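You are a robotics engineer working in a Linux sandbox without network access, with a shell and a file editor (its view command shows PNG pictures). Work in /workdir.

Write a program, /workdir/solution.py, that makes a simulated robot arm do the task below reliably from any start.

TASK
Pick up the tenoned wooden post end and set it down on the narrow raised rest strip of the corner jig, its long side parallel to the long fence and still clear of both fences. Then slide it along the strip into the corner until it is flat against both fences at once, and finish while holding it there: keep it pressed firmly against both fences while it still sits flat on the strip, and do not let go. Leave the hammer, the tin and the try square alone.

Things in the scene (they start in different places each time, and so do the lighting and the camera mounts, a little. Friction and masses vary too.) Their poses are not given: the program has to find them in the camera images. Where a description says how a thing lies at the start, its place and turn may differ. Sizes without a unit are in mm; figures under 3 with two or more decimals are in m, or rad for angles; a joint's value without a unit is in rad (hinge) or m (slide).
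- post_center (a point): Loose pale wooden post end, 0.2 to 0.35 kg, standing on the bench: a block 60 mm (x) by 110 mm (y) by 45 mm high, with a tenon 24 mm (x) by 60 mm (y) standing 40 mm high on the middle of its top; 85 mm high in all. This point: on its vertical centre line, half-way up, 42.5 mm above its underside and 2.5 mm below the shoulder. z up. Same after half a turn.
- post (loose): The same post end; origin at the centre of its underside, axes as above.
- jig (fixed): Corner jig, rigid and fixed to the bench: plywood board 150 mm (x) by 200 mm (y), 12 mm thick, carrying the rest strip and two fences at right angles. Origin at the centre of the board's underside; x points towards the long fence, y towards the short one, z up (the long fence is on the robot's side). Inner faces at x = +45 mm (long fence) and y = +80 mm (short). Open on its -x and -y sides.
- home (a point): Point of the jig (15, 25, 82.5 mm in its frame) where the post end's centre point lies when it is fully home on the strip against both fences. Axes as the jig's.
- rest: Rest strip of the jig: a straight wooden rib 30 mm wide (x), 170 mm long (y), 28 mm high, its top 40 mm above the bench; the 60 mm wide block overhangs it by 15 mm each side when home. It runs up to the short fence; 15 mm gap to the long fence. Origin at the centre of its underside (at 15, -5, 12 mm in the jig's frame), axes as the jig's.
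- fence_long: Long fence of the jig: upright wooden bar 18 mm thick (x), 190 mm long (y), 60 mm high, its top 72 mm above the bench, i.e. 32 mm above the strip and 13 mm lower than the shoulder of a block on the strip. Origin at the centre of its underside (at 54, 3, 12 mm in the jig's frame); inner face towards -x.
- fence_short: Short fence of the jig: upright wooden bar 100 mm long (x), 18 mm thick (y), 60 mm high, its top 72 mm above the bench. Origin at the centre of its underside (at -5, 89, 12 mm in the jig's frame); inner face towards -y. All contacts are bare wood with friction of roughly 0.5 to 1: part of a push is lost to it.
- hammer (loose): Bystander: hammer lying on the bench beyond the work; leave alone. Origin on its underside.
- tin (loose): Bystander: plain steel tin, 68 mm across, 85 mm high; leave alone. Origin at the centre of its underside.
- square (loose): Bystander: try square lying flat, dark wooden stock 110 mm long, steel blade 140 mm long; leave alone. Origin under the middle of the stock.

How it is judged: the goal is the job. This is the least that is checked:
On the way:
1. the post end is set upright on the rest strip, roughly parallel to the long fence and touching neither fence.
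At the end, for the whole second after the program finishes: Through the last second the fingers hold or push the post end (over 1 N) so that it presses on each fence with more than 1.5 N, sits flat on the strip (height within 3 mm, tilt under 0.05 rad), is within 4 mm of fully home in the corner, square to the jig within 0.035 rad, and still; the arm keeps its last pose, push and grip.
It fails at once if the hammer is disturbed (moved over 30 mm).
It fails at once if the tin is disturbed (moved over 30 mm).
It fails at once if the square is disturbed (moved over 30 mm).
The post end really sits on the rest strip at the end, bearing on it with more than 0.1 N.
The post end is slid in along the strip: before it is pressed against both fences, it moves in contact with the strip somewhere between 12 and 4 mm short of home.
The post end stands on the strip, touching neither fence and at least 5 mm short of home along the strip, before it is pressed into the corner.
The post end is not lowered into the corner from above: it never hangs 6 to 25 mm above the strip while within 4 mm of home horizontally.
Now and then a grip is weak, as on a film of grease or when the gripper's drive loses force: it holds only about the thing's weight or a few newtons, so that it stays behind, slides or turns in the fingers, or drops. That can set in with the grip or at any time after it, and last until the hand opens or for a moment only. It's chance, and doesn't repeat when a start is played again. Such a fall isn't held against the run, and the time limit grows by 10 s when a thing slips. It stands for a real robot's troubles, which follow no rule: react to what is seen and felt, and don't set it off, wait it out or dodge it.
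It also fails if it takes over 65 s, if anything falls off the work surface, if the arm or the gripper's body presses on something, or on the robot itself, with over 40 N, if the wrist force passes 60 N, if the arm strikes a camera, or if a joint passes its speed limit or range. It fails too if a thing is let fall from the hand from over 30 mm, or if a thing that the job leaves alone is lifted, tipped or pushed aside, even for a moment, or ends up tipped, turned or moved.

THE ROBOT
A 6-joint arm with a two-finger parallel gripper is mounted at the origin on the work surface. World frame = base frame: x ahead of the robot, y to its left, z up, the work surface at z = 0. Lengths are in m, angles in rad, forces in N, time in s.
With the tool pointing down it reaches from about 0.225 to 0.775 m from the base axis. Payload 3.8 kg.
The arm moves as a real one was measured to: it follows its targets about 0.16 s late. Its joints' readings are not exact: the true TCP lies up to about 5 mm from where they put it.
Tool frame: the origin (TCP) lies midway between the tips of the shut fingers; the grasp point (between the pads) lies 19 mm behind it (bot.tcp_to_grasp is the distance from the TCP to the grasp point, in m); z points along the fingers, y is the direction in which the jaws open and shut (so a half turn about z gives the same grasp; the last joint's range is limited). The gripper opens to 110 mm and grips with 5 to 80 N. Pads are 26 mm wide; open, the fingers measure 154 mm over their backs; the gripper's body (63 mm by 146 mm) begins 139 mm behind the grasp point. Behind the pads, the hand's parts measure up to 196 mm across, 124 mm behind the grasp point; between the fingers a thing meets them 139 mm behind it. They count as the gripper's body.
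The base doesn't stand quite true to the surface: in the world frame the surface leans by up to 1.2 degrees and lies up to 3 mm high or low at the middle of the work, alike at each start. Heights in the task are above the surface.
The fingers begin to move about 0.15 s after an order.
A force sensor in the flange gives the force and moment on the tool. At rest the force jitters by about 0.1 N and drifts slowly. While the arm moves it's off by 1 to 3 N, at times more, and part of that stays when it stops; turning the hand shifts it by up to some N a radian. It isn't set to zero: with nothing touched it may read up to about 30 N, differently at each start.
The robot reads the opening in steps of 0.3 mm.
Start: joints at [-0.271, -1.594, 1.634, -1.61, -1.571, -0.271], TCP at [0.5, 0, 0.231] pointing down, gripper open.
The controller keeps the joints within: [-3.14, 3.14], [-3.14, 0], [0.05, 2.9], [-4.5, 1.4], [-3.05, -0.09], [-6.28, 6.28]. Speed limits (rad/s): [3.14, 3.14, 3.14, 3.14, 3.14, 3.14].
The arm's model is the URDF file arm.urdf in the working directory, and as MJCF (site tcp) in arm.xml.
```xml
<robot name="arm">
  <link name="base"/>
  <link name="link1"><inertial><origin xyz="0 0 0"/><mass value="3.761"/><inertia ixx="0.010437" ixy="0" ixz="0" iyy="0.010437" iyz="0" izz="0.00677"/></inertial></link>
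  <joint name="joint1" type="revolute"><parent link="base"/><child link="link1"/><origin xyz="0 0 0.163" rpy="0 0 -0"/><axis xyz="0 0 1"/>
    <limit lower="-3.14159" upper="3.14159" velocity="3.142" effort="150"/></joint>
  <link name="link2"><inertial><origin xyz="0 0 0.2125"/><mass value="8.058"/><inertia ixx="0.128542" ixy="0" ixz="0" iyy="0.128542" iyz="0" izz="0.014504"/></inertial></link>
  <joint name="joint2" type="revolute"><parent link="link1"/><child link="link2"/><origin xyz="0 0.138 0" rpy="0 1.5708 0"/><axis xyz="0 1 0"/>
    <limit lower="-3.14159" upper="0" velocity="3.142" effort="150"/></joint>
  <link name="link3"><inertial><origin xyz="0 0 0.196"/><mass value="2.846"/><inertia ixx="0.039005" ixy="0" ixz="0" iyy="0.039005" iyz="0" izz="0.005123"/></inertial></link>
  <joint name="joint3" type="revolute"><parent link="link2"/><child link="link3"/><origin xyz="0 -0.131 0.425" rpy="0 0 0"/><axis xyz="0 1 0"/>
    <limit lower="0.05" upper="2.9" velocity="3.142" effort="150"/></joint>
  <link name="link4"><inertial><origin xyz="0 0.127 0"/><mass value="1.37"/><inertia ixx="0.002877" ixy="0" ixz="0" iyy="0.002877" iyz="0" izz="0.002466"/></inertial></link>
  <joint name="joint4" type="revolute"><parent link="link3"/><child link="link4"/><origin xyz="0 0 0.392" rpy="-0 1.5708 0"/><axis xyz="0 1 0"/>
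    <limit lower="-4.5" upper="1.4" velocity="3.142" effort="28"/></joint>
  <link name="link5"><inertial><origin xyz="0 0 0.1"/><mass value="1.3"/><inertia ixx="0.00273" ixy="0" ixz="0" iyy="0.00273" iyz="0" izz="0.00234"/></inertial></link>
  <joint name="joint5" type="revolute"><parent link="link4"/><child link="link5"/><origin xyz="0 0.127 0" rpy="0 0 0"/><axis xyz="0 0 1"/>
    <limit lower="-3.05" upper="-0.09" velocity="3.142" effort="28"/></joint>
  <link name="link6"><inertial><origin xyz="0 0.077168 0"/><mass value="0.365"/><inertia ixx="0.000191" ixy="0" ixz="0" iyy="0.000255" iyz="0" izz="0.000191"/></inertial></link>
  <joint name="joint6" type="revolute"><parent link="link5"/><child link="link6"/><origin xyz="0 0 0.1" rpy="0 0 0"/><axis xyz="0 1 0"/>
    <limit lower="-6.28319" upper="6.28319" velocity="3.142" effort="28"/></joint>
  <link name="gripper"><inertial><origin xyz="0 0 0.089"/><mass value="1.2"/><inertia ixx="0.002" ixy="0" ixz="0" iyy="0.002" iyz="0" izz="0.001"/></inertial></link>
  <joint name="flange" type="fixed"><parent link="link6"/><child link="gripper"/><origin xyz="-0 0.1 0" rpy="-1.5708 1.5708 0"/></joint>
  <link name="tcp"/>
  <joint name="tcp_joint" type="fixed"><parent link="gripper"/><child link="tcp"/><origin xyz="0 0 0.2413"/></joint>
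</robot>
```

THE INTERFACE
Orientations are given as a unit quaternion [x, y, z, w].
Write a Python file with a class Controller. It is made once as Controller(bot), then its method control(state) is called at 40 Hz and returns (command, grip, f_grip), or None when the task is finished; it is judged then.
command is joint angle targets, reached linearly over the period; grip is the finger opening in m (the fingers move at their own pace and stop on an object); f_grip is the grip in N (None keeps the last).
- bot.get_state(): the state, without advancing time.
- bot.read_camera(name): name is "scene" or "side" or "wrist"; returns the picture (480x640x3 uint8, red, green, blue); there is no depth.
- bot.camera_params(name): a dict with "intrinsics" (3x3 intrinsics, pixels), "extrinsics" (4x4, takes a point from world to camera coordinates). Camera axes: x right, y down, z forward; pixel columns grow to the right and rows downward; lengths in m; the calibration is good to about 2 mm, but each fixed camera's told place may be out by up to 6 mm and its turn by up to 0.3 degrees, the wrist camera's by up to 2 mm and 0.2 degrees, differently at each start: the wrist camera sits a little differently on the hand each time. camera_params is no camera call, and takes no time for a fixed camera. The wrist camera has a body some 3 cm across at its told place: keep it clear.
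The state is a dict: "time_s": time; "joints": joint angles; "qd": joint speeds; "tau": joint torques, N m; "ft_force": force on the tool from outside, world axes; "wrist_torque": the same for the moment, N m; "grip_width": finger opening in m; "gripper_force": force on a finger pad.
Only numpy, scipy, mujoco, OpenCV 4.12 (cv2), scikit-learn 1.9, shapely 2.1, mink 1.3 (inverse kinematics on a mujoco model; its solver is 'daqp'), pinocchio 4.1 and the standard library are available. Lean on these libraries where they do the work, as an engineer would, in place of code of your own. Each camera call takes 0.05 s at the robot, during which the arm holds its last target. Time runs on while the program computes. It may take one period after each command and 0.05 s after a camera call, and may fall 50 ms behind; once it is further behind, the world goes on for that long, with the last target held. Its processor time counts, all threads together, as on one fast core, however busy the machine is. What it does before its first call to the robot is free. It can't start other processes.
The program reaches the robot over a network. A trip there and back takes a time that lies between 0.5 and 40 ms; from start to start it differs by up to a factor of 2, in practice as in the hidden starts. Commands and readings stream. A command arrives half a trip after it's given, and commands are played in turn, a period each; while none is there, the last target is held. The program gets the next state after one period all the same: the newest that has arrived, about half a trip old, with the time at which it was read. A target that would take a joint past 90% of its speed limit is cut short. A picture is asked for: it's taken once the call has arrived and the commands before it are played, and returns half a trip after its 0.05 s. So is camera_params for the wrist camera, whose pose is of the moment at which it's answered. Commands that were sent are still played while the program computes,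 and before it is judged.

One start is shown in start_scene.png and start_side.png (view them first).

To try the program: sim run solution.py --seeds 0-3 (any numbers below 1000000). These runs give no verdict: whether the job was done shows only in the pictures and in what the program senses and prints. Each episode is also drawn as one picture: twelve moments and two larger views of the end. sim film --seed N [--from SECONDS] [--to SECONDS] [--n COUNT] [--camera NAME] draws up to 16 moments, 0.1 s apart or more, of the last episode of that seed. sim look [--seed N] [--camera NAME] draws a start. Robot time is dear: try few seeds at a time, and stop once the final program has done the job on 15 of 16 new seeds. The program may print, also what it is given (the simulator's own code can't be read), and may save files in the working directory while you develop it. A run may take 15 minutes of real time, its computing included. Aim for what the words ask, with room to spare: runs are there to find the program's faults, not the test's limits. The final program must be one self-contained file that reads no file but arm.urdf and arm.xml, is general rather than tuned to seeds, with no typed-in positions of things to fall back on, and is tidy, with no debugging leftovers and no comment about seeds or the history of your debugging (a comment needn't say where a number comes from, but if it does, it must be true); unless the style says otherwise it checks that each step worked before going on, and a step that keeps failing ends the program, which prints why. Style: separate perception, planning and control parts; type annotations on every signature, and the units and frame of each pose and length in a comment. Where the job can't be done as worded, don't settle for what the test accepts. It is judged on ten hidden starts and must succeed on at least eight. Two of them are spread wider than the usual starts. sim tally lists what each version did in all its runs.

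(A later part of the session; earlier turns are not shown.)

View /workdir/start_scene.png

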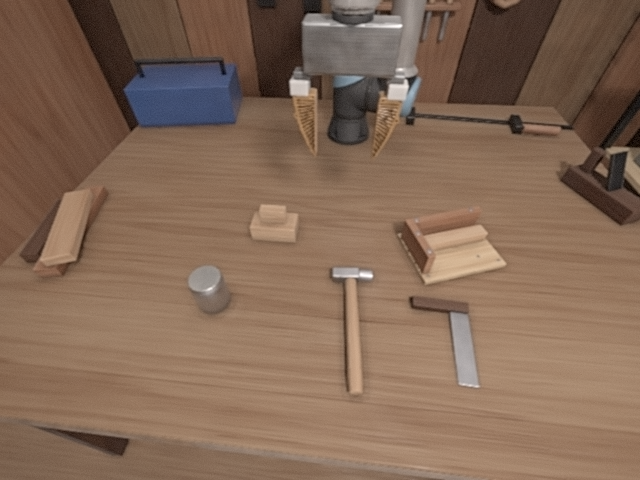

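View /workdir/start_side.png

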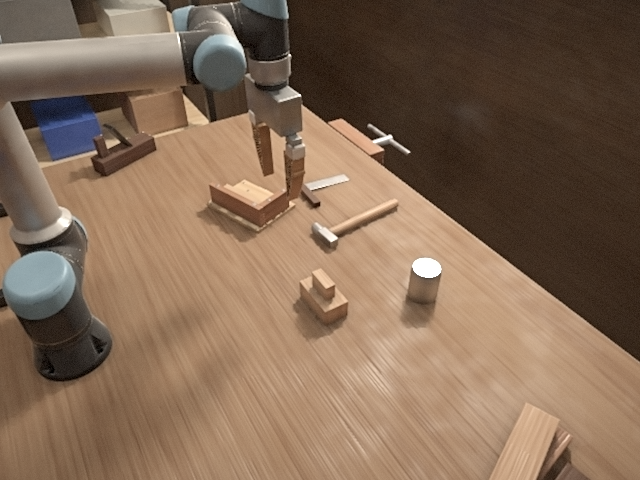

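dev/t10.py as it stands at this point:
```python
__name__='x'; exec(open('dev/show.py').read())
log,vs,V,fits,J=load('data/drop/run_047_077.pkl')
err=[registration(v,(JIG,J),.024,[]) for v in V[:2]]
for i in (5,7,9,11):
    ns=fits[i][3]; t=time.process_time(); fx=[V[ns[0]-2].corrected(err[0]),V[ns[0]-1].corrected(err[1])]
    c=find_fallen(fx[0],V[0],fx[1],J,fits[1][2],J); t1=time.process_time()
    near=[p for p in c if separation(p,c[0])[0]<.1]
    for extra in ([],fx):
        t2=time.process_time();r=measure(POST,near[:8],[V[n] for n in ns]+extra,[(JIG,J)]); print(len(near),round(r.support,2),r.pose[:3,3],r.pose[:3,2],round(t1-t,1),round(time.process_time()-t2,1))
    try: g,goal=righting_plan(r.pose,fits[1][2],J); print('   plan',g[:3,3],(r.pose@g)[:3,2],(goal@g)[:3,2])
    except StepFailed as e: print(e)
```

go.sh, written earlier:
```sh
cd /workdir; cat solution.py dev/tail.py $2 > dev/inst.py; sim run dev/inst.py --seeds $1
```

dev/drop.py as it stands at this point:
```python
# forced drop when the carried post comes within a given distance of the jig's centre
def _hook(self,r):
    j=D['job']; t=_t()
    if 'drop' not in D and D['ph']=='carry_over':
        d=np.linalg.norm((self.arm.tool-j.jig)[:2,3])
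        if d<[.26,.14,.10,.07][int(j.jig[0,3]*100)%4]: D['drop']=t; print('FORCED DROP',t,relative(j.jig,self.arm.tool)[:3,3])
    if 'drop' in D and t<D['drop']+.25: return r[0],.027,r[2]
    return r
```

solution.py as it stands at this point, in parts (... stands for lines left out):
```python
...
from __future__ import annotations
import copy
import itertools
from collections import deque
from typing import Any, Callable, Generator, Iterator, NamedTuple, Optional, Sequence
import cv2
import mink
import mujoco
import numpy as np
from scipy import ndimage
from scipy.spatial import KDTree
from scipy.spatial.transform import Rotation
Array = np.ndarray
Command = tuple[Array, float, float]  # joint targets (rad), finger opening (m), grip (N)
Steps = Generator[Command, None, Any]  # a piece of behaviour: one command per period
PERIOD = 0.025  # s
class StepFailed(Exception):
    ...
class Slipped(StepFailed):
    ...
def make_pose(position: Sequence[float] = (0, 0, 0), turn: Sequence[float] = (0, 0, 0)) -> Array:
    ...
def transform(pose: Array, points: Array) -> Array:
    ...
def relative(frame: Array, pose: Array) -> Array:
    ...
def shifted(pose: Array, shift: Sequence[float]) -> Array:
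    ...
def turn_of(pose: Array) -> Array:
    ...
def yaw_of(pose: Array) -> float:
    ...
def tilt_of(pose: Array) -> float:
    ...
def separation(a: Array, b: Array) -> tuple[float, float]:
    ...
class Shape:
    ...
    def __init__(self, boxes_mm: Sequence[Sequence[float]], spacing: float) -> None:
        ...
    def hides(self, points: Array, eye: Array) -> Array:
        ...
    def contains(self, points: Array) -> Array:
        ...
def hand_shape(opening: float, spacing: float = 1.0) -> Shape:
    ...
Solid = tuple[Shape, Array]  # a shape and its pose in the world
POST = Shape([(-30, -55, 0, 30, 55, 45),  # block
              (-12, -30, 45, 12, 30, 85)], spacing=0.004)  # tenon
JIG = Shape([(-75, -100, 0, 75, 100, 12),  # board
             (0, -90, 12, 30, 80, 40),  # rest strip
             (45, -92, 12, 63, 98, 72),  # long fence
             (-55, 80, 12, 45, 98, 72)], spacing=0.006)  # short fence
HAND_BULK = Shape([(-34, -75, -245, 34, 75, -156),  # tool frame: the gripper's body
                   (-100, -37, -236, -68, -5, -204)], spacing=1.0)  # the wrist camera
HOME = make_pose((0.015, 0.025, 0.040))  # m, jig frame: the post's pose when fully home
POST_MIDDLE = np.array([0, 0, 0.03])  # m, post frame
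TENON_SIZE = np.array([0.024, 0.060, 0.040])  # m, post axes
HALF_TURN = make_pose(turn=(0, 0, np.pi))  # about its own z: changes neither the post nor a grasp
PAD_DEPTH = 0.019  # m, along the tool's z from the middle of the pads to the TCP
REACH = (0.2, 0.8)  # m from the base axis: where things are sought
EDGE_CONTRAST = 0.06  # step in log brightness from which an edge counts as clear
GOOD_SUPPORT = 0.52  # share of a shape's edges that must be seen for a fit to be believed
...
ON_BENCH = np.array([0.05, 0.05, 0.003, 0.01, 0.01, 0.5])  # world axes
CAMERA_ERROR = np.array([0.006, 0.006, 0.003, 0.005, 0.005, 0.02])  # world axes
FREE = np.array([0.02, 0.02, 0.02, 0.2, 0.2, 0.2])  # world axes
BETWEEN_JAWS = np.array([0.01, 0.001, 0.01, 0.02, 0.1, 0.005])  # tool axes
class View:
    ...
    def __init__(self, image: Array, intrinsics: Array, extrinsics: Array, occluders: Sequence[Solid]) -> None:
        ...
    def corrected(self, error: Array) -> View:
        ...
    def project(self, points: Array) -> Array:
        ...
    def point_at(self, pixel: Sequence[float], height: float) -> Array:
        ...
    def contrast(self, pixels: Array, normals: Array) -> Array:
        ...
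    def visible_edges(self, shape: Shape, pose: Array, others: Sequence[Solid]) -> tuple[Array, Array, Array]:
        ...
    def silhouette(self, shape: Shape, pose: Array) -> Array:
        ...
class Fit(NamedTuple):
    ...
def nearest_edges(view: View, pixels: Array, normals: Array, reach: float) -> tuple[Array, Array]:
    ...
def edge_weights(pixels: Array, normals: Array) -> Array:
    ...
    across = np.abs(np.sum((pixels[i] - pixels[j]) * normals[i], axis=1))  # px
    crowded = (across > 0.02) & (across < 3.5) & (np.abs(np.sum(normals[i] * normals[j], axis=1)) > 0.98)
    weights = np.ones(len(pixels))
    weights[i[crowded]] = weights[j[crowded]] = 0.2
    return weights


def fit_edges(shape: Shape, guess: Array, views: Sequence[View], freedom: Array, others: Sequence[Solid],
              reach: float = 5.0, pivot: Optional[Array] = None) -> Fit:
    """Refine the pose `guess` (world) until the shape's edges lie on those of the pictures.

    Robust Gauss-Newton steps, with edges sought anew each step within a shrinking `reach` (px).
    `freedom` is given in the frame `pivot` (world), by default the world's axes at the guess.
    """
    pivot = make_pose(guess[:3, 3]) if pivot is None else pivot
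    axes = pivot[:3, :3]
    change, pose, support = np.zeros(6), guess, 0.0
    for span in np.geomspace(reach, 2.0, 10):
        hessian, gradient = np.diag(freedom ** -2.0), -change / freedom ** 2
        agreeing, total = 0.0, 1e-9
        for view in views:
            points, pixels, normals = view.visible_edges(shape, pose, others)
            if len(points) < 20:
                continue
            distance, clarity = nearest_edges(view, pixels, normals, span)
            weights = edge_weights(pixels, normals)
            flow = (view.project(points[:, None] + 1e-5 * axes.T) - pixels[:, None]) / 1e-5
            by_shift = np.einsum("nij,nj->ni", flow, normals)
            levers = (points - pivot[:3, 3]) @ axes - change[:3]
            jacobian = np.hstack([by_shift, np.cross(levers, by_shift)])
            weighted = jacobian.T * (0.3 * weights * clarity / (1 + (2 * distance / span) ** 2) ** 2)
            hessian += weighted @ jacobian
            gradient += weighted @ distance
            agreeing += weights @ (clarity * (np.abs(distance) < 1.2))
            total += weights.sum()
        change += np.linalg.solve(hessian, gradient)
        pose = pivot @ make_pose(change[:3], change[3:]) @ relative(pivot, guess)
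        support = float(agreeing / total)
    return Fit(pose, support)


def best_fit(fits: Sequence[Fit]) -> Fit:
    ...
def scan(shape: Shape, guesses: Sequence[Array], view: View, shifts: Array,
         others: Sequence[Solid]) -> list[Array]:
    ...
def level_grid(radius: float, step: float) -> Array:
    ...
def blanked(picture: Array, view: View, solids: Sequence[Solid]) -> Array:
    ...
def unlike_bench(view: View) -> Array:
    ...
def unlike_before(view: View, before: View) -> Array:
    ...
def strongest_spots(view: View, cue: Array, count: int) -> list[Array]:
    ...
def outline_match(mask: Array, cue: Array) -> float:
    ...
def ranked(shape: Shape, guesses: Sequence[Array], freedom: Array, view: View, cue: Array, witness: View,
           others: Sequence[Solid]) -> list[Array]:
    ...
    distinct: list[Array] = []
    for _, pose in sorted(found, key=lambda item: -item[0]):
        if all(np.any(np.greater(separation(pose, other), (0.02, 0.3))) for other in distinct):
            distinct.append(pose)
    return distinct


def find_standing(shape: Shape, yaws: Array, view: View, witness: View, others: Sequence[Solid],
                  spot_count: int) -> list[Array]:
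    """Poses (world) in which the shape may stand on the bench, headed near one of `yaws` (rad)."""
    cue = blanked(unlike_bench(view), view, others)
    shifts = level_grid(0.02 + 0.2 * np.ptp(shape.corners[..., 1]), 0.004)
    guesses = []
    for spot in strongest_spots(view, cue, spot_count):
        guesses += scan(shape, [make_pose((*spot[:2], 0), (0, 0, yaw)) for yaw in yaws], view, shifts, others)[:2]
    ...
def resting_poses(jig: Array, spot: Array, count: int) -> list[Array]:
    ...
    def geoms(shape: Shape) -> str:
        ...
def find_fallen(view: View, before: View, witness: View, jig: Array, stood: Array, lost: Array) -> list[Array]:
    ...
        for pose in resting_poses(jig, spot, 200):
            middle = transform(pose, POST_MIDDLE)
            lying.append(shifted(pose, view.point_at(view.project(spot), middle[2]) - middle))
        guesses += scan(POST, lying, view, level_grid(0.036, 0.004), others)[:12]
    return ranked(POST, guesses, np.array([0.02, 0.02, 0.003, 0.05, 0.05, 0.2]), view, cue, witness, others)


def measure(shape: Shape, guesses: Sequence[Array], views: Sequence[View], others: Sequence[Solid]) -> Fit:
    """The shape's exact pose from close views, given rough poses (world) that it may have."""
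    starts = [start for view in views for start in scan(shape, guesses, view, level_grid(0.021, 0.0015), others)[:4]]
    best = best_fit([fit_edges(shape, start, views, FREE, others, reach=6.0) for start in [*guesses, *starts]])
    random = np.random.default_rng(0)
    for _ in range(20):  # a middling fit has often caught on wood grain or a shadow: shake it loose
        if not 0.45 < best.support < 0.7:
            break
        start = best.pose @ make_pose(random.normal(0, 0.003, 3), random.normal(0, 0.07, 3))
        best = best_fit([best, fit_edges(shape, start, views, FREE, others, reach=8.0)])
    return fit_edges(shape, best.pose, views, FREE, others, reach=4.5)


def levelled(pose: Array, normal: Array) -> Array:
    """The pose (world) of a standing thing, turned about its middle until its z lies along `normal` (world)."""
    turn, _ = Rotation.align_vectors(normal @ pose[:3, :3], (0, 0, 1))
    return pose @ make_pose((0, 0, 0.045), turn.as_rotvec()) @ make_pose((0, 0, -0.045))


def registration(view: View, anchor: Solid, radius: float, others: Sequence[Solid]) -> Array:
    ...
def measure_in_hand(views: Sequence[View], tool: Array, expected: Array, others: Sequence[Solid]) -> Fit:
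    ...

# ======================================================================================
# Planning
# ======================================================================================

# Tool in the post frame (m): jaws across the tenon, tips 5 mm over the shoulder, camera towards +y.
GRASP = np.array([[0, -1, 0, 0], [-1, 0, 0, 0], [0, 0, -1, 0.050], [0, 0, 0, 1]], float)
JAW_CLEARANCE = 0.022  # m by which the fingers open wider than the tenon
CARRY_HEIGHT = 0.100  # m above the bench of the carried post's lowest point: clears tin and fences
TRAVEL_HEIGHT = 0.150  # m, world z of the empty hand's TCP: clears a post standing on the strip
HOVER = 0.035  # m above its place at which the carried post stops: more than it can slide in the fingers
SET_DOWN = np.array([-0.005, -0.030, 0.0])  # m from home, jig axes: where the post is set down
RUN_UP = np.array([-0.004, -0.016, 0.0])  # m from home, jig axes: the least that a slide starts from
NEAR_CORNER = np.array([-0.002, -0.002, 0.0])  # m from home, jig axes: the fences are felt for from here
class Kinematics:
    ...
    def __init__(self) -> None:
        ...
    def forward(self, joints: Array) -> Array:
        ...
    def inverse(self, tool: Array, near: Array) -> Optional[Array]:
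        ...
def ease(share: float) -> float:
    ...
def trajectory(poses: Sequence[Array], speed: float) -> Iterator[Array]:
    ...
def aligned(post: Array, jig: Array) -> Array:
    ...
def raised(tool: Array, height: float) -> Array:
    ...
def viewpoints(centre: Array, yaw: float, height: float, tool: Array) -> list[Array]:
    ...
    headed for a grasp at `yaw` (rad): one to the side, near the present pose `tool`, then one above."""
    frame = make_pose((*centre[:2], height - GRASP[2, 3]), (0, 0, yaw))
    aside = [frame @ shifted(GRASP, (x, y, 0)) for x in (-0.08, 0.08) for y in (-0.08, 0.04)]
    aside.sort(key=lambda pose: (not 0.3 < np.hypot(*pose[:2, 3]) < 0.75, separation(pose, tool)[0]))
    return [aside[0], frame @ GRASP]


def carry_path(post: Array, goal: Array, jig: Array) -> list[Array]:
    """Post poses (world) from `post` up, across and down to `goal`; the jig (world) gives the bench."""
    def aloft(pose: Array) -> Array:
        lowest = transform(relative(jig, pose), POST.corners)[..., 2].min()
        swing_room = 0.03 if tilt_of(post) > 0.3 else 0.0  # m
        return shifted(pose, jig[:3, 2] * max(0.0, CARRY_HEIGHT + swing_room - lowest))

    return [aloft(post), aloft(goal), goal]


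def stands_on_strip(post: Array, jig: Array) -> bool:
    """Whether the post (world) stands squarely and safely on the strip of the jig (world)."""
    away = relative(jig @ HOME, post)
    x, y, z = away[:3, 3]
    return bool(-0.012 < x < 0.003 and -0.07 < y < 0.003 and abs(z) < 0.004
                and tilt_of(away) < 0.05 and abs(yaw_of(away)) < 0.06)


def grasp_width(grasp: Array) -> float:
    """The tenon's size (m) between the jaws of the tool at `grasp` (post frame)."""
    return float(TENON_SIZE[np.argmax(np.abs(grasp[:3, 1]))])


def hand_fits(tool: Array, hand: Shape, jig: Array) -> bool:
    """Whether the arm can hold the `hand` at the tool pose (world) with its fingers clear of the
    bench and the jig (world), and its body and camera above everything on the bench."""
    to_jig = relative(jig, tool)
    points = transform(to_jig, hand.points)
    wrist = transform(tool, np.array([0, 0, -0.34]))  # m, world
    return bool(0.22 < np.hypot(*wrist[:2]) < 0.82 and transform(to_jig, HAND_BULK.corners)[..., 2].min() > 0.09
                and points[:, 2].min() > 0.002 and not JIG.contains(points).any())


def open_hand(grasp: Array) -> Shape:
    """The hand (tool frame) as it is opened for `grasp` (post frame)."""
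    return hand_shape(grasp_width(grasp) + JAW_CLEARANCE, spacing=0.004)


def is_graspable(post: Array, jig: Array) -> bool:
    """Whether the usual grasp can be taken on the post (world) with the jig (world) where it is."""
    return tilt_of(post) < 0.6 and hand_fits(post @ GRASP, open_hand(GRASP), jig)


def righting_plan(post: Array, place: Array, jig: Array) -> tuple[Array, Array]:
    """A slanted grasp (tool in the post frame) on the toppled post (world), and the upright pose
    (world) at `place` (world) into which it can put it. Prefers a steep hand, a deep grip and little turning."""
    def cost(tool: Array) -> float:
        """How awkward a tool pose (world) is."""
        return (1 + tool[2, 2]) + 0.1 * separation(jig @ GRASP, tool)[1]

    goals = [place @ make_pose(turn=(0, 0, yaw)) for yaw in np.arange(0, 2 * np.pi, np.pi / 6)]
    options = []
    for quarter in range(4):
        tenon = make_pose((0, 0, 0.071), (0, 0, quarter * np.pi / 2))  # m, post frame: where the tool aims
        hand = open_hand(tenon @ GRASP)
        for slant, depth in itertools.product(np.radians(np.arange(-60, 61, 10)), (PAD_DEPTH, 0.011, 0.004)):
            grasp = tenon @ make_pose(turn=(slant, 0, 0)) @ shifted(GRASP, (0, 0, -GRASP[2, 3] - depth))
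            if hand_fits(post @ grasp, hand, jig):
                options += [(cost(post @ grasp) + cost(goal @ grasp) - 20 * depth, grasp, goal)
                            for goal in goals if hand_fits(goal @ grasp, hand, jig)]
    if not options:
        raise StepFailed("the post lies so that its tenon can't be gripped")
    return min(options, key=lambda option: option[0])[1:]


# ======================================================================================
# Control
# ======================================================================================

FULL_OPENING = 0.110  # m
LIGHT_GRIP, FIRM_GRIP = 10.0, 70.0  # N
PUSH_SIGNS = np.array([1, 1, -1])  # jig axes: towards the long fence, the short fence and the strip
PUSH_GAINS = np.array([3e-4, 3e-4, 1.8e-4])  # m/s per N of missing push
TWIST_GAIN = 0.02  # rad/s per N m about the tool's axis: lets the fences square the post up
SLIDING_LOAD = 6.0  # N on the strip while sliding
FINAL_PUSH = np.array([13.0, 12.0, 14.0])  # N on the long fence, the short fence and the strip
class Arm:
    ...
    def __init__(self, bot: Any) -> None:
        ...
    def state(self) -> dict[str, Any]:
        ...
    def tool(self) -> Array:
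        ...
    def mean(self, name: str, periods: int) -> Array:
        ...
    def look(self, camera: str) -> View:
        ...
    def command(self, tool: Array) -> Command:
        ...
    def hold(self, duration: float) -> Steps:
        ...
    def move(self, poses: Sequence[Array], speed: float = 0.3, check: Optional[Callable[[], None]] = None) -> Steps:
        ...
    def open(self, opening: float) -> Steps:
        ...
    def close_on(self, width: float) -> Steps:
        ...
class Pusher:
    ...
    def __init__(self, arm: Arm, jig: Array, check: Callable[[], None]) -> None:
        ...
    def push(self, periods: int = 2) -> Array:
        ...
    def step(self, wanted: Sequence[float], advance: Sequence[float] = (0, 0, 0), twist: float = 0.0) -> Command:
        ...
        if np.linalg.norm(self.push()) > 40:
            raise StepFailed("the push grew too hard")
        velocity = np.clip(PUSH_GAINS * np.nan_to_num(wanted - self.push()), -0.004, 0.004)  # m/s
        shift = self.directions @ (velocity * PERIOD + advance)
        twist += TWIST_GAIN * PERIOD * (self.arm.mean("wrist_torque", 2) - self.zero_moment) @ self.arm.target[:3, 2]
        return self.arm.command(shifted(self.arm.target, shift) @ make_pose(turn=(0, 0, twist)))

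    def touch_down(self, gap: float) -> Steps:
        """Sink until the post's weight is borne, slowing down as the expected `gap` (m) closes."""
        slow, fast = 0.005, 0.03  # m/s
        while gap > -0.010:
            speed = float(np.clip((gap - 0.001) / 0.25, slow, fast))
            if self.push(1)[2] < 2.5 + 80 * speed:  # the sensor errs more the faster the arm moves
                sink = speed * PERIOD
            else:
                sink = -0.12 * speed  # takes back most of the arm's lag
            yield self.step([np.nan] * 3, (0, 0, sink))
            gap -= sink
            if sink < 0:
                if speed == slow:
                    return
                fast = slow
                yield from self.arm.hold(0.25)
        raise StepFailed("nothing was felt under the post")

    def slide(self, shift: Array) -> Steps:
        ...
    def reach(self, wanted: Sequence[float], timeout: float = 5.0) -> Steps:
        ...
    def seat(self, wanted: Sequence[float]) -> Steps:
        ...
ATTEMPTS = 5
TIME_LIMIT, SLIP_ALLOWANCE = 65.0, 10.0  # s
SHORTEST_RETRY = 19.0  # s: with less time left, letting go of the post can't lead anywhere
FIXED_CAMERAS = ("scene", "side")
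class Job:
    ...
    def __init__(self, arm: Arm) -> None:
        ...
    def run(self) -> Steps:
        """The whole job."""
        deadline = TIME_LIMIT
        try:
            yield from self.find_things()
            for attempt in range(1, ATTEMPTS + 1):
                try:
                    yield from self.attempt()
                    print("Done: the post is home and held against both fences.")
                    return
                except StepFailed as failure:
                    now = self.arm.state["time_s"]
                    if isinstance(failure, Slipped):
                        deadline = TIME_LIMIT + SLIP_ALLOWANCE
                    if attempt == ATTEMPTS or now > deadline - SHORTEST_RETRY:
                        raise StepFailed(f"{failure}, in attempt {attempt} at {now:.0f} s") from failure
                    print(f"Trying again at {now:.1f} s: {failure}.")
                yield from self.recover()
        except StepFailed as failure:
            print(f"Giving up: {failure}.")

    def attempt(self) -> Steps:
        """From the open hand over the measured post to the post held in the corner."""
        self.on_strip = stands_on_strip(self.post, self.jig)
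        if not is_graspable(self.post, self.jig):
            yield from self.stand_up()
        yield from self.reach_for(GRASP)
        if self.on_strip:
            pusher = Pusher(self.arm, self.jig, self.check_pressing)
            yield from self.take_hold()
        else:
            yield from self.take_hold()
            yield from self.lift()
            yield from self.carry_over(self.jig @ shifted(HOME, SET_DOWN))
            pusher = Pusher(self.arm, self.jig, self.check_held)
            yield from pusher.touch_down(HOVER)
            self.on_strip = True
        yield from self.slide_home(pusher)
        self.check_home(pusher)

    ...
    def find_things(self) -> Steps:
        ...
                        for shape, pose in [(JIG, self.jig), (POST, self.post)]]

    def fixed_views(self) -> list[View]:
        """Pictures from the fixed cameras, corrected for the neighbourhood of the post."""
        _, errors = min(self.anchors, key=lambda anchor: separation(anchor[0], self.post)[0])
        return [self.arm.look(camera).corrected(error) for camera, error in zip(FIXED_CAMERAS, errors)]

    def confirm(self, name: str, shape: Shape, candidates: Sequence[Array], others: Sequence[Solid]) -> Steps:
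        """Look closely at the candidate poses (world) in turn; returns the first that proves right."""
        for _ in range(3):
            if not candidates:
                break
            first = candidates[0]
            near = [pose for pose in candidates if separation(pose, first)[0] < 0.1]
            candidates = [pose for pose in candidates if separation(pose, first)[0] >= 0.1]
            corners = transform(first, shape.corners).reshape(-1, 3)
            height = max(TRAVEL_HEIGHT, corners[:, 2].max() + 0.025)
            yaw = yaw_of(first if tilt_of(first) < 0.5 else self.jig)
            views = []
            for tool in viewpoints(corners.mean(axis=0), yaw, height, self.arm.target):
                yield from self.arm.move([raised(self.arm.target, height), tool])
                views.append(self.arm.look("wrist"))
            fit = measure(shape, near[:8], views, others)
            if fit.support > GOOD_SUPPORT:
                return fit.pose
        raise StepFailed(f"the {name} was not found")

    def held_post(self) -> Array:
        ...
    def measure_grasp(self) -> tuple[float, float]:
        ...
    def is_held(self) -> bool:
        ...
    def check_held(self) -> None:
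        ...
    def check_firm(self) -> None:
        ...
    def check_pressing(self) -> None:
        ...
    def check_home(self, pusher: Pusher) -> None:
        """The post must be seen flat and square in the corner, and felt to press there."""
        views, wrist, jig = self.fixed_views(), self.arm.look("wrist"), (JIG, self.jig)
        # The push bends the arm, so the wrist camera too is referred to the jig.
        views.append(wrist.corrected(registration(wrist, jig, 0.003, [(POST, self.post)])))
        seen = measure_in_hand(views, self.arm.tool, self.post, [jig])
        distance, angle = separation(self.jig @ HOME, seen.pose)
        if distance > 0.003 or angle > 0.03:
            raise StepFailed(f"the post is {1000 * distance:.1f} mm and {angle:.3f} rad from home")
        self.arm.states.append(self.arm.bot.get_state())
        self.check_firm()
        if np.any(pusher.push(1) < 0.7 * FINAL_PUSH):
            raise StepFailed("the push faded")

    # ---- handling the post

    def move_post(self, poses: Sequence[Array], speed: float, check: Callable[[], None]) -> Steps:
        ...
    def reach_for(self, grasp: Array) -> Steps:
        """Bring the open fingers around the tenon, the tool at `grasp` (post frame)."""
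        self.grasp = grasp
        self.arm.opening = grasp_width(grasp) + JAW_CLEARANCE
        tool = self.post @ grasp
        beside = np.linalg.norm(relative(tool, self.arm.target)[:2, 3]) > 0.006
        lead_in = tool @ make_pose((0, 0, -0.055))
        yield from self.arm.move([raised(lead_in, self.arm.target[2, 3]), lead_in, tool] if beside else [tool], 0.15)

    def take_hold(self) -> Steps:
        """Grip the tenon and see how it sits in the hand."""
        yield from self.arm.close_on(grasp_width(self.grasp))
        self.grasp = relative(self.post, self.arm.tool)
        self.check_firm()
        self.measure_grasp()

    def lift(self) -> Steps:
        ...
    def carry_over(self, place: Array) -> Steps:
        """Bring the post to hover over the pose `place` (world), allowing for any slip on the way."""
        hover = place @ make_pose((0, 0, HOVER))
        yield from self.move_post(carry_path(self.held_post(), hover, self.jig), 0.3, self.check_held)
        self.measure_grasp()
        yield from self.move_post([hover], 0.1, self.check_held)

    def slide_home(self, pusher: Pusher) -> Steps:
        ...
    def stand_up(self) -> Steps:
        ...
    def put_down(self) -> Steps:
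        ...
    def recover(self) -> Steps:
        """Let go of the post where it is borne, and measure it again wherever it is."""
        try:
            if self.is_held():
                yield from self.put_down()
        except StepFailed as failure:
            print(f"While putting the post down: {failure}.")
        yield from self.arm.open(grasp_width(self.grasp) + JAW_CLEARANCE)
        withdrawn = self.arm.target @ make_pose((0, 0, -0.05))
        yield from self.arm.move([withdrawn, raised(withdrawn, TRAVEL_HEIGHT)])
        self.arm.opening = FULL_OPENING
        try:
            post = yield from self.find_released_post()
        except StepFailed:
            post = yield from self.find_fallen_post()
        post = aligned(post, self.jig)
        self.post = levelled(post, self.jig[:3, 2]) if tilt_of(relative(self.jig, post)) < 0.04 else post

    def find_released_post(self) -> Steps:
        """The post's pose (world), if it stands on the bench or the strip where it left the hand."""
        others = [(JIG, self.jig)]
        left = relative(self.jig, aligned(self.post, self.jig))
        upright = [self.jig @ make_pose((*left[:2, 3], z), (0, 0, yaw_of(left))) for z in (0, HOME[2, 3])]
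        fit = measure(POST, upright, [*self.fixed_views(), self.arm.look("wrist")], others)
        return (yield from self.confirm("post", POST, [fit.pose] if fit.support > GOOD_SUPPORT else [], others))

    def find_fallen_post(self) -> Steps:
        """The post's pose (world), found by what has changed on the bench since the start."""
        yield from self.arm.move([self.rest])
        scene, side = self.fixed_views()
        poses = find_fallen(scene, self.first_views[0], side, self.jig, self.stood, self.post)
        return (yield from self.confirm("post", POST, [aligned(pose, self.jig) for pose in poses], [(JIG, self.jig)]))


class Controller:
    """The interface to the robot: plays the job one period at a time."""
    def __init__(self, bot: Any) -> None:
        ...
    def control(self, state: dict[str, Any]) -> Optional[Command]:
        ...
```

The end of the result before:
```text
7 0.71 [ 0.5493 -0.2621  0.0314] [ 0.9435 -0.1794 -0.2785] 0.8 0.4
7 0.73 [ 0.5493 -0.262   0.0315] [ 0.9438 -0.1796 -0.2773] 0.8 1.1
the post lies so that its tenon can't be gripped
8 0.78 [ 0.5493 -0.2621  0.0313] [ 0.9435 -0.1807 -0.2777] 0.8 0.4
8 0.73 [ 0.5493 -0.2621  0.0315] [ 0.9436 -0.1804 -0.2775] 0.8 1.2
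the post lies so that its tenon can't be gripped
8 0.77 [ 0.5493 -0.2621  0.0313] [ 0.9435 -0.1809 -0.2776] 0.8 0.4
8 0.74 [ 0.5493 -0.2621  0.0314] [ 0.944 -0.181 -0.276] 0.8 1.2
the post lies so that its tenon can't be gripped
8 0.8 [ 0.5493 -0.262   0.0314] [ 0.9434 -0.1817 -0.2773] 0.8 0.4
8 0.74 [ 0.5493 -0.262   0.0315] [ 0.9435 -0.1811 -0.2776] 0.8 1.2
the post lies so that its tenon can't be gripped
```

```bash
cd /workdir; python3 - <<'E'
exec(open('dev/ed.py').read())
between("def righting_plan","    if not options",'''def righting_plan(post: Array, place: Array, jig: Array) -> tuple[Array, Array]:
    """A slanted grasp (tool in the post frame) on the toppled post (world), and the pose (world)
    at `place` (world) in which to put it down: upright, or on an edge from which it settles
    upright. Prefers a steep hand, a deep grip and little turning."""
    def cost(tool: Array) -> float:
        """How awkward a tool pose (world) is."""
        return (1 + tool[2, 2]) + 0.1 * separation(jig @ GRASP, tool)[1]

    places = [place @ make_pose(turn=(0, 0, yaw)) for yaw in np.arange(0, 2 * np.pi, np.pi / 6)]
    options = []
    for quarter in range(4):
        tenon = make_pose((0, 0, 0.071), (0, 0, quarter * np.pi / 2))  # m, post frame: where the tool aims
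        hand = open_hand(tenon @ GRASP)
        for slant, depth in itertools.product(np.radians(np.arange(-80, 81, 10)), (PAD_DEPTH, 0.011, 0.004)):
            grasp = tenon @ make_pose(turn=(slant, 0, 0)) @ shifted(GRASP, (0, 0, -GRASP[2, 3] - depth))
            if not hand_fits(post @ grasp, hand, jig):
                continue
            lean = np.clip(slant, -np.pi / 3, np.pi / 3) - slant  # rad: what the hand's own tilt can't make up
            stance = make_pose(turn=lean * tenon[:3, 0])
            stance[2, 3] = -transform(stance, POST.corners)[..., 2].min()
            options += [(cost(post @ grasp) + cost(goal @ grasp) + abs(lean) - 20 * depth, grasp, goal)
                        for goal in places @ stance if hand_fits(goal @ grasp, hand, jig)]
''')
rep("place @ make_pose((0, 0, HOVER))","shifted(place, HOVER * self.jig[:3, 2])")
save()
E
OMP_NUM_THREADS=1 python3 dev/t10.py | head -3
cat > dev/drop.py <<'E'
def _hook(self,r):
    j=D['job']; t=_t(); k=int(j.jig[0,3]*100)
    if 'drop' not in D:
        d=np.linalg.norm((self.arm.tool-j.jig)[:2,3])
        if (D['ph']=='touch_down') if k==60 else (D['ph']=='carry_over' and d<[.26,.14,.10,.07][k%4]): D['drop']=t; print('FORCED DROP',t,relative(j.jig,self.arm.tool)[:3,3])
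    if 'drop' in D and t<D['drop']+.25: return r[0],.027,r[2]
    return r
E
sh dev/go.sh 5-7 dev/drop.py
```

```text
7 0.71 [ 0.5493 -0.2621  0.0314] [ 0.9435 -0.1794 -0.2785] 0.8 0.4
7 0.73 [ 0.5493 -0.262   0.0315] [ 0.9438 -0.1796 -0.2773] 0.8 1.1
   plan [-0.0108  0.      0.0691] [-0.4299  0.0945 -0.8979] [-0.1638 -0.8461 -0.5072]
seed 5: ran (41.5 s, 3.95 s of it while the program computed)
  peaks (forces smoothed over 0.04 s; joint_speed as a share of its limit): {'wrist_N': 22.67, 'joint_speed': 0.61}
  printed:
    4.7 measure jig sup 0.83 [ 0.4754 -0.2202 -0.0088] [-0.003  -0.0209] yaw 2.93
    9.2 measure post sup 0.81 [ 0.48    0.3285 -0.0021] [ 0.0025 -0.0097] yaw 1.91
    Trying again at 12.2 s: the grip went weak.
    14.0 measure post sup 0.85 [ 0.4798  0.3293 -0.002 ] [ 0.0073 -0.017 ] yaw 1.91
    16.7 measure post sup 0.78 [ 0.4798  0.3289 -0.0021] [ 0.0046 -0.0084] yaw 1.91
    19.5 hand take_hold      sup 0.84 [0.4 0.  0.3] [ 0.004 -0.005  0.   ]
    20.8 hand lift           sup 0.86 [ 0.3 -0.2  0.3] [ 0.002 -0.003  0.   ]
    FORCED DROP 23.3833 [ 0.0207 -0.0652  0.1496]
    Trying again at 23.9 s: the post is not in the fingers.
    25.2 measure post sup 0.80 [ 0.4628 -0.2297  0.0312] [ 0.0021 -0.0242] yaw 2.94
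    27.9 measure post sup 0.81 [ 0.4628 -0.2311  0.0308] [-0.0028 -0.0052] yaw 2.94
    30.5 hand take_hold      sup 0.81 [ 0.3  0.3 -0.3] [ 0.014 -0.001  0.   ] home [ -4.5 -12.8  -0.4] [ 0.014 -0.001  0.01 ]
    31.5 hand reach          sup 0.80 [ 0.3  0.3 -0. ] [ 0.012 -0.003  0.   ] home [ -4.5 -12.8  -0.3] [ 0.012 -0.002  0.01 ]
    39.9 hand reach          sup 0.81 [-0.2  0.4  0. ] [0.014 0.001 0.   ] home [ 0.4  0.7 -0.3] [0.013 0.008 0.008]
    Done: the post is home and held against both fences.
    reach_for@9.2 take_hold@11.0 put_down@12.2 confirm@14.0 reach_for@16.7 take_hold@18.3 lift@19.5 carry_over@20.8 recover@23.9 confirm@25.2 reach_for@27.9 take_hold@29.3 reach@30.5 slide@31.5 reach@33.4 seat@37.8 reach@39.7
    pad dips [('take_hold', 12.1), ('carry_over', 23.6)]
    data/run_047_077.pkl
seed 6: ran (37.89 s, 4.58 s of it while the program computed)
  peaks (forces smoothed over 0.04 s; joint_speed as a share of its limit): {'wrist_N': 25.35, 'joint_speed': 0.54}
  printed:
    4.7 measure jig sup 0.84 [ 0.6092  0.1079 -0.0014] [-0.0047 -0.0139] yaw 3.02
    8.4 measure post sup 0.71 [ 0.6301 -0.167  -0.0053] [-0.013  -0.0192] yaw -2.66
    11.4 hand take_hold      sup 0.71 [-0.4 -1.2  0.5] [-0.026  0.007 -0.001]
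    12.6 hand lift           sup 0.75 [-0.  -0.2  0.8] [-0.004  0.005 -0.001]
    15.4 hand carry_over     sup 0.73 [ 0.1 -0.1  1.6] [-0.003  0.005 -0.002] home [ -4.6 -29.9  35.6] [ 0.001 -0.001 -0.001]
    FORCED DROP 16.55 [ 0.0099 -0.005   0.1231]
    17.7 hand reach          sup 0.75 [  0.2  -4.  -25. ] [-0.006  0.007 -0.002] home [ -5.1 -33.9  -0.1] [-0.003  0.003  0.   ]
    Trying again at 17.7 s: the post has shifted in the fingers.
    20.2 measure post sup 0.78 [0.6006 0.1173 0.0387] [-0.0119 -0.0164] yaw 3.01
    22.9 measure post sup 0.59 [0.6007 0.1174 0.0369] [-0.0153 -0.0168] yaw 3.01
    26.2 hand take_hold      sup 0.70 [0.3 0.2 1.9] [-0.002  0.004  0.   ] home [ -5.7 -33.7   0.1] [-0.002  0.003 -0.006]
    27.2 hand reach          sup 0.70 [0.3 0.3 1.8] [0.003 0.003 0.   ] home [ -5.7 -33.6  -0. ] [ 0.003  0.003 -0.006]
    36.2 hand reach          sup 0.80 [ 0.  -0.1  2. ] [0.005 0.003 0.   ] home [-0.1  0.3  0.2] [0.002 0.011 0.003]
    Done: the post is home and held against both fences.
    reach_for@8.4 take_hold@10.1 lift@11.4 carry_over@12.6 touch_down@16.6 reach@17.3 put_down@17.7 confirm@20.2 reach_for@22.9 take_hold@24.7 reach@26.2 slide@27.2 reach@29.5 seat@34.1 reach@36.0
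    pad dips [('touch_down', 16.7)]
    data/run_060_110.pkl
seed 7: ran (55.52 s, 9.39 s of it while the program computed)
  peaks (forces smoothed over 0.04 s; joint_speed as a share of its limit): {'wrist_N': 3.91, 'joint_speed': 0.72}
  printed:
    4.8 measure jig sup 0.79 [ 0.5037 -0.1502 -0.0068] [ 0.0008 -0.0248] yaw 2.88
    9.3 measure post sup 0.79 [ 0.5212  0.3411 -0.0023] [ 0.0058 -0.01  ] yaw 1.42
    12.5 hand take_hold      sup 0.70 [-1.6  0.1 -0.1] [0.012 0.005 0.001]
    13.7 hand lift           sup 0.78 [-1.2 -0.2  0.8] [ 0.005 -0.     0.002]
    FORCED DROP 16.0583 [ 0.0288 -0.0915  0.1491]
    Trying again at 16.5 s: the post is not in the fingers.
    17.9 measure post sup 0.45 [ 0.4757 -0.1387 -0.015 ] [-0.0092 -0.0221] yaw 2.86
    25.3 measure post sup 0.72 [ 0.5839 -0.1649  0.0341] [ 0.9216 -0.2598] yaw 2.80
    Trying again at 25.3 s: the post lies so that its tenon can't be gripped.
    27.1 measure post sup 0.36 [ 0.605 -0.167  0.004] [-0.0107 -0.0754] yaw 2.86
    35.3 measure post sup 0.73 [ 0.5839 -0.165   0.0342] [ 0.9218 -0.2601] yaw 2.80
    Trying again at 35.3 s: the post lies so that its tenon can't be gripped.
    37.1 measure post sup 0.36 [ 0.6053 -0.1659  0.0038] [-0.018 -0.101] yaw 2.86
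    44.5 measure post sup 0.73 [ 0.5839 -0.165   0.0341] [ 0.9216 -0.2601] yaw 2.81
    Trying again at 44.5 s: the post lies so that its tenon can't be gripped.
    46.3 measure post sup 0.36 [ 0.6051 -0.1659  0.0038] [-0.0161 -0.1015] yaw 2.86
    53.7 measure post sup 0.73 [ 0.5839 -0.165   0.0341] [ 0.9217 -0.2596] yaw 2.80
    Giving up: the post lies so that its tenon can't be gripped, in attempt 5 at 54 s.
    reach_for@9.3 take_hold@11.1 lift@12.5 carry_over@13.7 recover@16.5 find_fallen_post@17.9 confirm@20.8 recover@25.3 find_fallen_post@27.1 confirm@30.1 recover@35.3 find_fallen_post@37.1 confirm@40.0 recover@44.5 find_fallen_post@46.3 confirm@49.2 stand_up@53.7
    pad dips [('carry_over', 16.2)]
    data/run_050_084.pkl
seed 5 drawn, picture: /workdir/pics/film_22_5.png
seed 6 drawn, picture: /workdir/pics/film_22_6.png
seed 7 drawn, picture: /workdir/pics/film_22_7.png
3 run
```

```bash
cd /workdir; python3 - <<'E'
exec(open('dev/ed.py').read())
rep('''    return bool(0.22 < np.hypot(*wrist[:2]) < 0.82 and transform(to_jig, HAND_BULK.corners)[..., 2].min() > 0.09
''','''    farthest = 0.77 - 0.1 * tool[2, 2]  # m from the base axis: the wrist's offset adds most under a steep hand
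    return bool(0.22 < np.hypot(*wrist[:2]) < farthest
                and transform(to_jig, HAND_BULK.corners)[..., 2].min() > 0.09
''')
rep('''others: Sequence[Solid]) -> Steps:
        """Look closely at the candidate poses (world) in turn; returns the first that proves right."""''','''others: Sequence[Solid],
                more_views: Sequence[View] = ()) -> Steps:
        """Look closely at the candidate poses (world) in turn; returns the first that proves right, refined."""''')
rep("            views = []\n","            views = list(more_views)\n")
between("        fit = measure(POST, upright","    def find_fallen_post",'''        fixed = self.fixed_views()
        fit = measure(POST, upright, [*fixed, self.arm.look("wrist")], others)
        poses = [fit.pose] if fit.support > GOOD_SUPPORT else []
        return (yield from self.confirm("post", POST, poses, others, fixed))

''')
between("        scene, side = self.fixed_views()","class Controller",'''        scene, side = self.fixed_views()
        poses = [aligned(pose, self.jig)
                 for pose in find_fallen(scene, self.first_views[0], side, self.jig, self.stood, self.post)]
        return (yield from self.confirm("post", POST, poses, [(JIG, self.jig)], [scene, side]))


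''')
rep('''                    print("Done: the post is home and held against both fences.")
''','')
rep('''            raise StepFailed("the push faded")
''','''            raise StepFailed("the push faded")
        print(f"Done: the post is seen {1000 * distance:.1f} mm and {angle:.3f} rad from home; the push on the "
              f"long fence, short fence and strip is {pusher.push(4).round(1)} N.")
''')
save()
E
sh dev/go.sh 7 dev/drop.py
```

```text
seed 7: ran (45.32 s, 9.43 s of it while the program computed)
  peaks (forces smoothed over 0.04 s; joint_speed as a share of its limit): {'wrist_N': 3.94, 'joint_speed': 0.72}
  printed:
    4.8 measure jig sup 0.79 [ 0.5037 -0.1502 -0.0068] [ 0.0011 -0.0244] yaw 2.88
    9.4 measure post sup 0.78 [ 0.5214  0.3411 -0.0025] [ 0.0039 -0.0097] yaw 1.43
    12.5 hand take_hold      sup 0.70 [-1.6 -0.6 -0.3] [0.002 0.005 0.001]
    13.7 hand lift           sup 0.78 [-1.1 -0.4  0.7] [ 0.002 -0.001  0.002]
    FORCED DROP 16.0917 [ 0.0288 -0.0914  0.1491]
    Trying again at 16.6 s: the post is not in the fingers.
    17.9 measure post sup 0.74 [ 0.464  -0.1509 -0.0483] [-0.1031 -0.1768] yaw 2.86
    20.8 measure post sup 0.81 [ 0.4662 -0.1478 -0.0508] [-0.1244 -0.2145] yaw 2.88
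    Trying again at 20.8 s: the post lies so that its tenon can't be gripped.
    22.4 measure post sup 0.66 [ 0.4757 -0.1461 -0.0419] [-0.2502 -0.262 ] yaw 2.84
    25.5 measure post sup 0.69 [ 0.4685 -0.1477 -0.0494] [-0.1667 -0.2792] yaw 2.87
    Trying again at 25.5 s: the post lies so that its tenon can't be gripped.
    27.1 measure post sup 0.60 [ 0.4828 -0.1036 -0.0468] [-0.4562 -0.0702] yaw 2.83
    30.1 measure post sup 0.72 [ 0.4974 -0.1213 -0.0467] [-0.2569  0.3052] yaw 2.94
    Trying again at 30.1 s: the post lies so that its tenon can't be gripped.
    31.9 measure post sup 0.52 [ 0.489  -0.1059 -0.0293] [ 0.0208 -0.1218] yaw 2.85
    40.5 measure post sup 0.68 [ 0.5792 -0.1786  0.0344] [ 0.9233 -0.2502] yaw 2.83
    Giving up: the arm can't follow the path, in attempt 5 at 44 s.
    reach_for@9.4 take_hold@11.1 lift@12.5 carry_over@13.7 recover@16.6 confirm@17.9 recover@20.8 confirm@22.4 recover@25.5 confirm@27.1 recover@30.1 find_fallen_post@31.9 confirm@35.4 reach_for@40.5
    pad dips [('carry_over', 16.3)]
    data/run_050_084.pkl
seed 7 drawn, picture: /workdir/pics/film_23_7.png
1 run
```

```bash
cd /workdir; python3 - <<'E'
exec(open('dev/ed.py').read())
between("def measure(","def levelled",'''def is_buried(shape: Shape, pose: Array, others: Sequence[Solid]) -> bool:
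    """Whether the shape at `pose` (world) would reach well into the bench or into one of `others`."""
    core = transform(pose, 0.85 * shape.points + 0.15 * shape.points.mean(axis=0))
    return bool(core[:, 2].min() < -0.02
                or any(other.contains(transform(np.linalg.inv(at), core)).any() for other, at in others))


def measure(shape: Shape, guesses: Sequence[Array], views: Sequence[View], others: Sequence[Solid]) -> Fit:
    """The shape's exact pose from close views, given rough poses (world) that it may have."""
    def refined(start: Array, reach: float) -> Fit:
        """The fit from `start` (world) with edges sought within `reach` (px); an impossible one has no support."""
        fit = fit_edges(shape, start, views, FREE, others, reach)
        return Fit(fit.pose, 0.0) if is_buried(shape, fit.pose, others) else fit

    starts = [start for view in views for start in scan(shape, guesses, view, level_grid(0.021, 0.0015), others)[:4]]
    best = best_fit([refined(start, 6.0) for start in [*guesses, *starts]])
    random = np.random.default_rng(0)
    for _ in range(20):  # a middling fit may have caught on wood grain or a shadow: shake it loose
        if not 0.45 < best.support < 0.7:
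            break
        shake = make_pose(random.normal(0, 0.003, 3), random.normal(0, 0.07, 3))
        best = best_fit([best, refined(best.pose @ shake, 8.0)])
    return refined(best.pose, 4.5)


''')
between("def hand_fits","def open_hand",'''def within_reach(tool: Array) -> bool:
    """Whether the arm can take the tool pose (world) with its elbow still bent; lengths (m) as in arm.urdf."""
    wrist = transform(tool, np.array([0, 0, -0.3413]))  # m, world: where the last two joint axes meet
    radius = np.hypot(*wrist[:2])
    if radius < 0.2:
        return False
    lean = np.arctan2(tool[:2, 2] @ wrist[:2] / radius, -tool[2, 2])  # rad, of the tool in the arm's plane
    outward = np.sqrt(radius ** 2 - 0.134 ** 2) - 0.1 * np.cos(lean)  # m, from joint 2 to joint 4
    upward = wrist[2] - 0.163 - 0.1 * np.sin(lean)  # m, likewise
    return bool(np.hypot(outward, upward) < 0.808)


def hand_fits(tool: Array, hand: Shape, jig: Array) -> bool:
    """Whether the arm can bring the `hand` to the tool pose (world) with its fingers clear of the
    bench and the jig (world), and its body and camera above everything on the bench."""
    to_jig = relative(jig, tool)
    points = transform(to_jig, hand.points)
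    return bool(within_reach(tool @ LEAD_IN) and transform(to_jig, HAND_BULK.corners)[..., 2].min() > 0.09
                and points[:, 2].min() > 0.002 and not JIG.contains(points).any())


def approach_path(present: Array, tool: Array) -> list[Array]:
    """Tool poses (world) that lead from the pose `present` to the grasp `tool` along the fingers."""
    if np.linalg.norm(relative(tool, present)[:2, 3]) < 0.006 and separation(tool, present)[1] < 0.2:
        return [tool]
    lead_in = tool @ LEAD_IN
    overhead = shifted(make_pose(turn=(0, 0, yaw_of(tool))) @ make_pose(turn=(np.pi, 0, 0)), lead_in[:3, 3])
    return [raised(overhead, present[2, 3]), lead_in, tool]


''')
between("        tool = self.post @ grasp\n","    def take_hold","        yield from self.arm.move(approach_path(self.arm.target, self.post @ grasp), 0.15)\n\n")
rep("JAW_CLEARANCE =","LEAD_IN = make_pose((0, 0, -0.05))  # m, tool frame: from here the fingers go straight onto the tenon\nJAW_CLEARANCE =")
rep("self.arm.target @ make_pose((0, 0, -0.05))","self.arm.target @ LEAD_IN")
between("def carry_path","def stands_on_strip",'''def aloft(post: Array, jig: Array) -> Array:
    """The post pose (world) raised to carrying height; the jig (world) gives the bench."""
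    lowest = transform(relative(jig, post), POST.corners)[..., 2].min()
    swing_room = 0.02 if tilt_of(post) > 0.3 else 0.0  # m
    return shifted(post, jig[:3, 2] * max(0.0, CARRY_HEIGHT + swing_room - lowest))


def carry_path(post: Array, goal: Array, grasp: Array, jig: Array) -> list[Array]:
    """Post poses (world) from `post` up, across and down to `goal`, held at `grasp` (post frame).
    At full stretch the post is drawn towards the base as it rises."""
    up = aloft(post, jig)
    for _ in range(10):
        if within_reach(up @ grasp) or np.hypot(*up[:2, 3]) < 0.5:
            break
        up = shifted(up, (*(-0.015 * up[:2, 3]), 0))
    return [up, aloft(goal, jig), goal]


''')
rep("carry_path(self.held_post(), hover, self.jig)","carry_path(self.held_post(), hover, self.grasp, self.jig)")
rep("if hand_fits(goal @ grasp, hand, jig)]","\n                        if hand_fits(goal @ grasp, hand, jig) and within_reach(aloft(goal, jig) @ grasp)]"); rep("stance \n","stance\n")
save()
E
sh dev/go.sh 7 dev/drop.py
```

```text
seed 7: ran (43.31 s, 6.06 s of it while the program computed)
  peaks (forces smoothed over 0.04 s; joint_speed as a share of its limit): {'wrist_N': 3.94, 'joint_speed': 0.81}
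  printed:
    4.7 measure jig sup 0.79 [ 0.5037 -0.1502 -0.0068] [ 0.0009 -0.0244] yaw 2.88
    9.3 measure post sup 0.78 [ 0.5213  0.3412 -0.0023] [ 0.004  -0.0109] yaw 1.42
    12.5 hand take_hold      sup 0.71 [-1.7 -0.2 -0.2] [0.008 0.006 0.001]
    13.7 hand lift           sup 0.79 [-1.2 -0.3  0.7] [ 0.004 -0.     0.002]
    FORCED DROP 16.05 [ 0.0288 -0.0915  0.1492]
    Trying again at 16.5 s: the post is not in the fingers.
    17.9 measure post sup 0.35 [ 0.4877 -0.1613  0.0344] [-0.077  -0.0188] yaw 2.87
    25.2 measure post sup 0.68 [ 0.5828 -0.1646  0.0349] [ 0.9179 -0.26  ] yaw 2.81
    32.4 hand take_hold      sup 0.70 [ -0.5 -71.3  50.6] [-1.07   1.069  1.294]
    36.3 hand carry_over     sup 0.78 [ -0.4 -74.1  50.5] [-1.088  1.095  1.287]
    Trying again at 41.5 s: the arm can't follow the path.
    Giving up: the arm can't follow the path.
    reach_for@9.3 take_hold@11.1 lift@12.5 carry_over@13.7 recover@16.5 find_fallen_post@17.9 confirm@20.8 reach_for@25.2 take_hold@30.9 carry_over@32.4 put_down@37.5 touch_down@37.8 recover@41.5
    pad dips [('carry_over', 16.2), ('touch_down', 40.4)]
    data/run_050_084.pkl
seed 7 drawn, picture: /workdir/pics/film_24_7.png
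1 run
```

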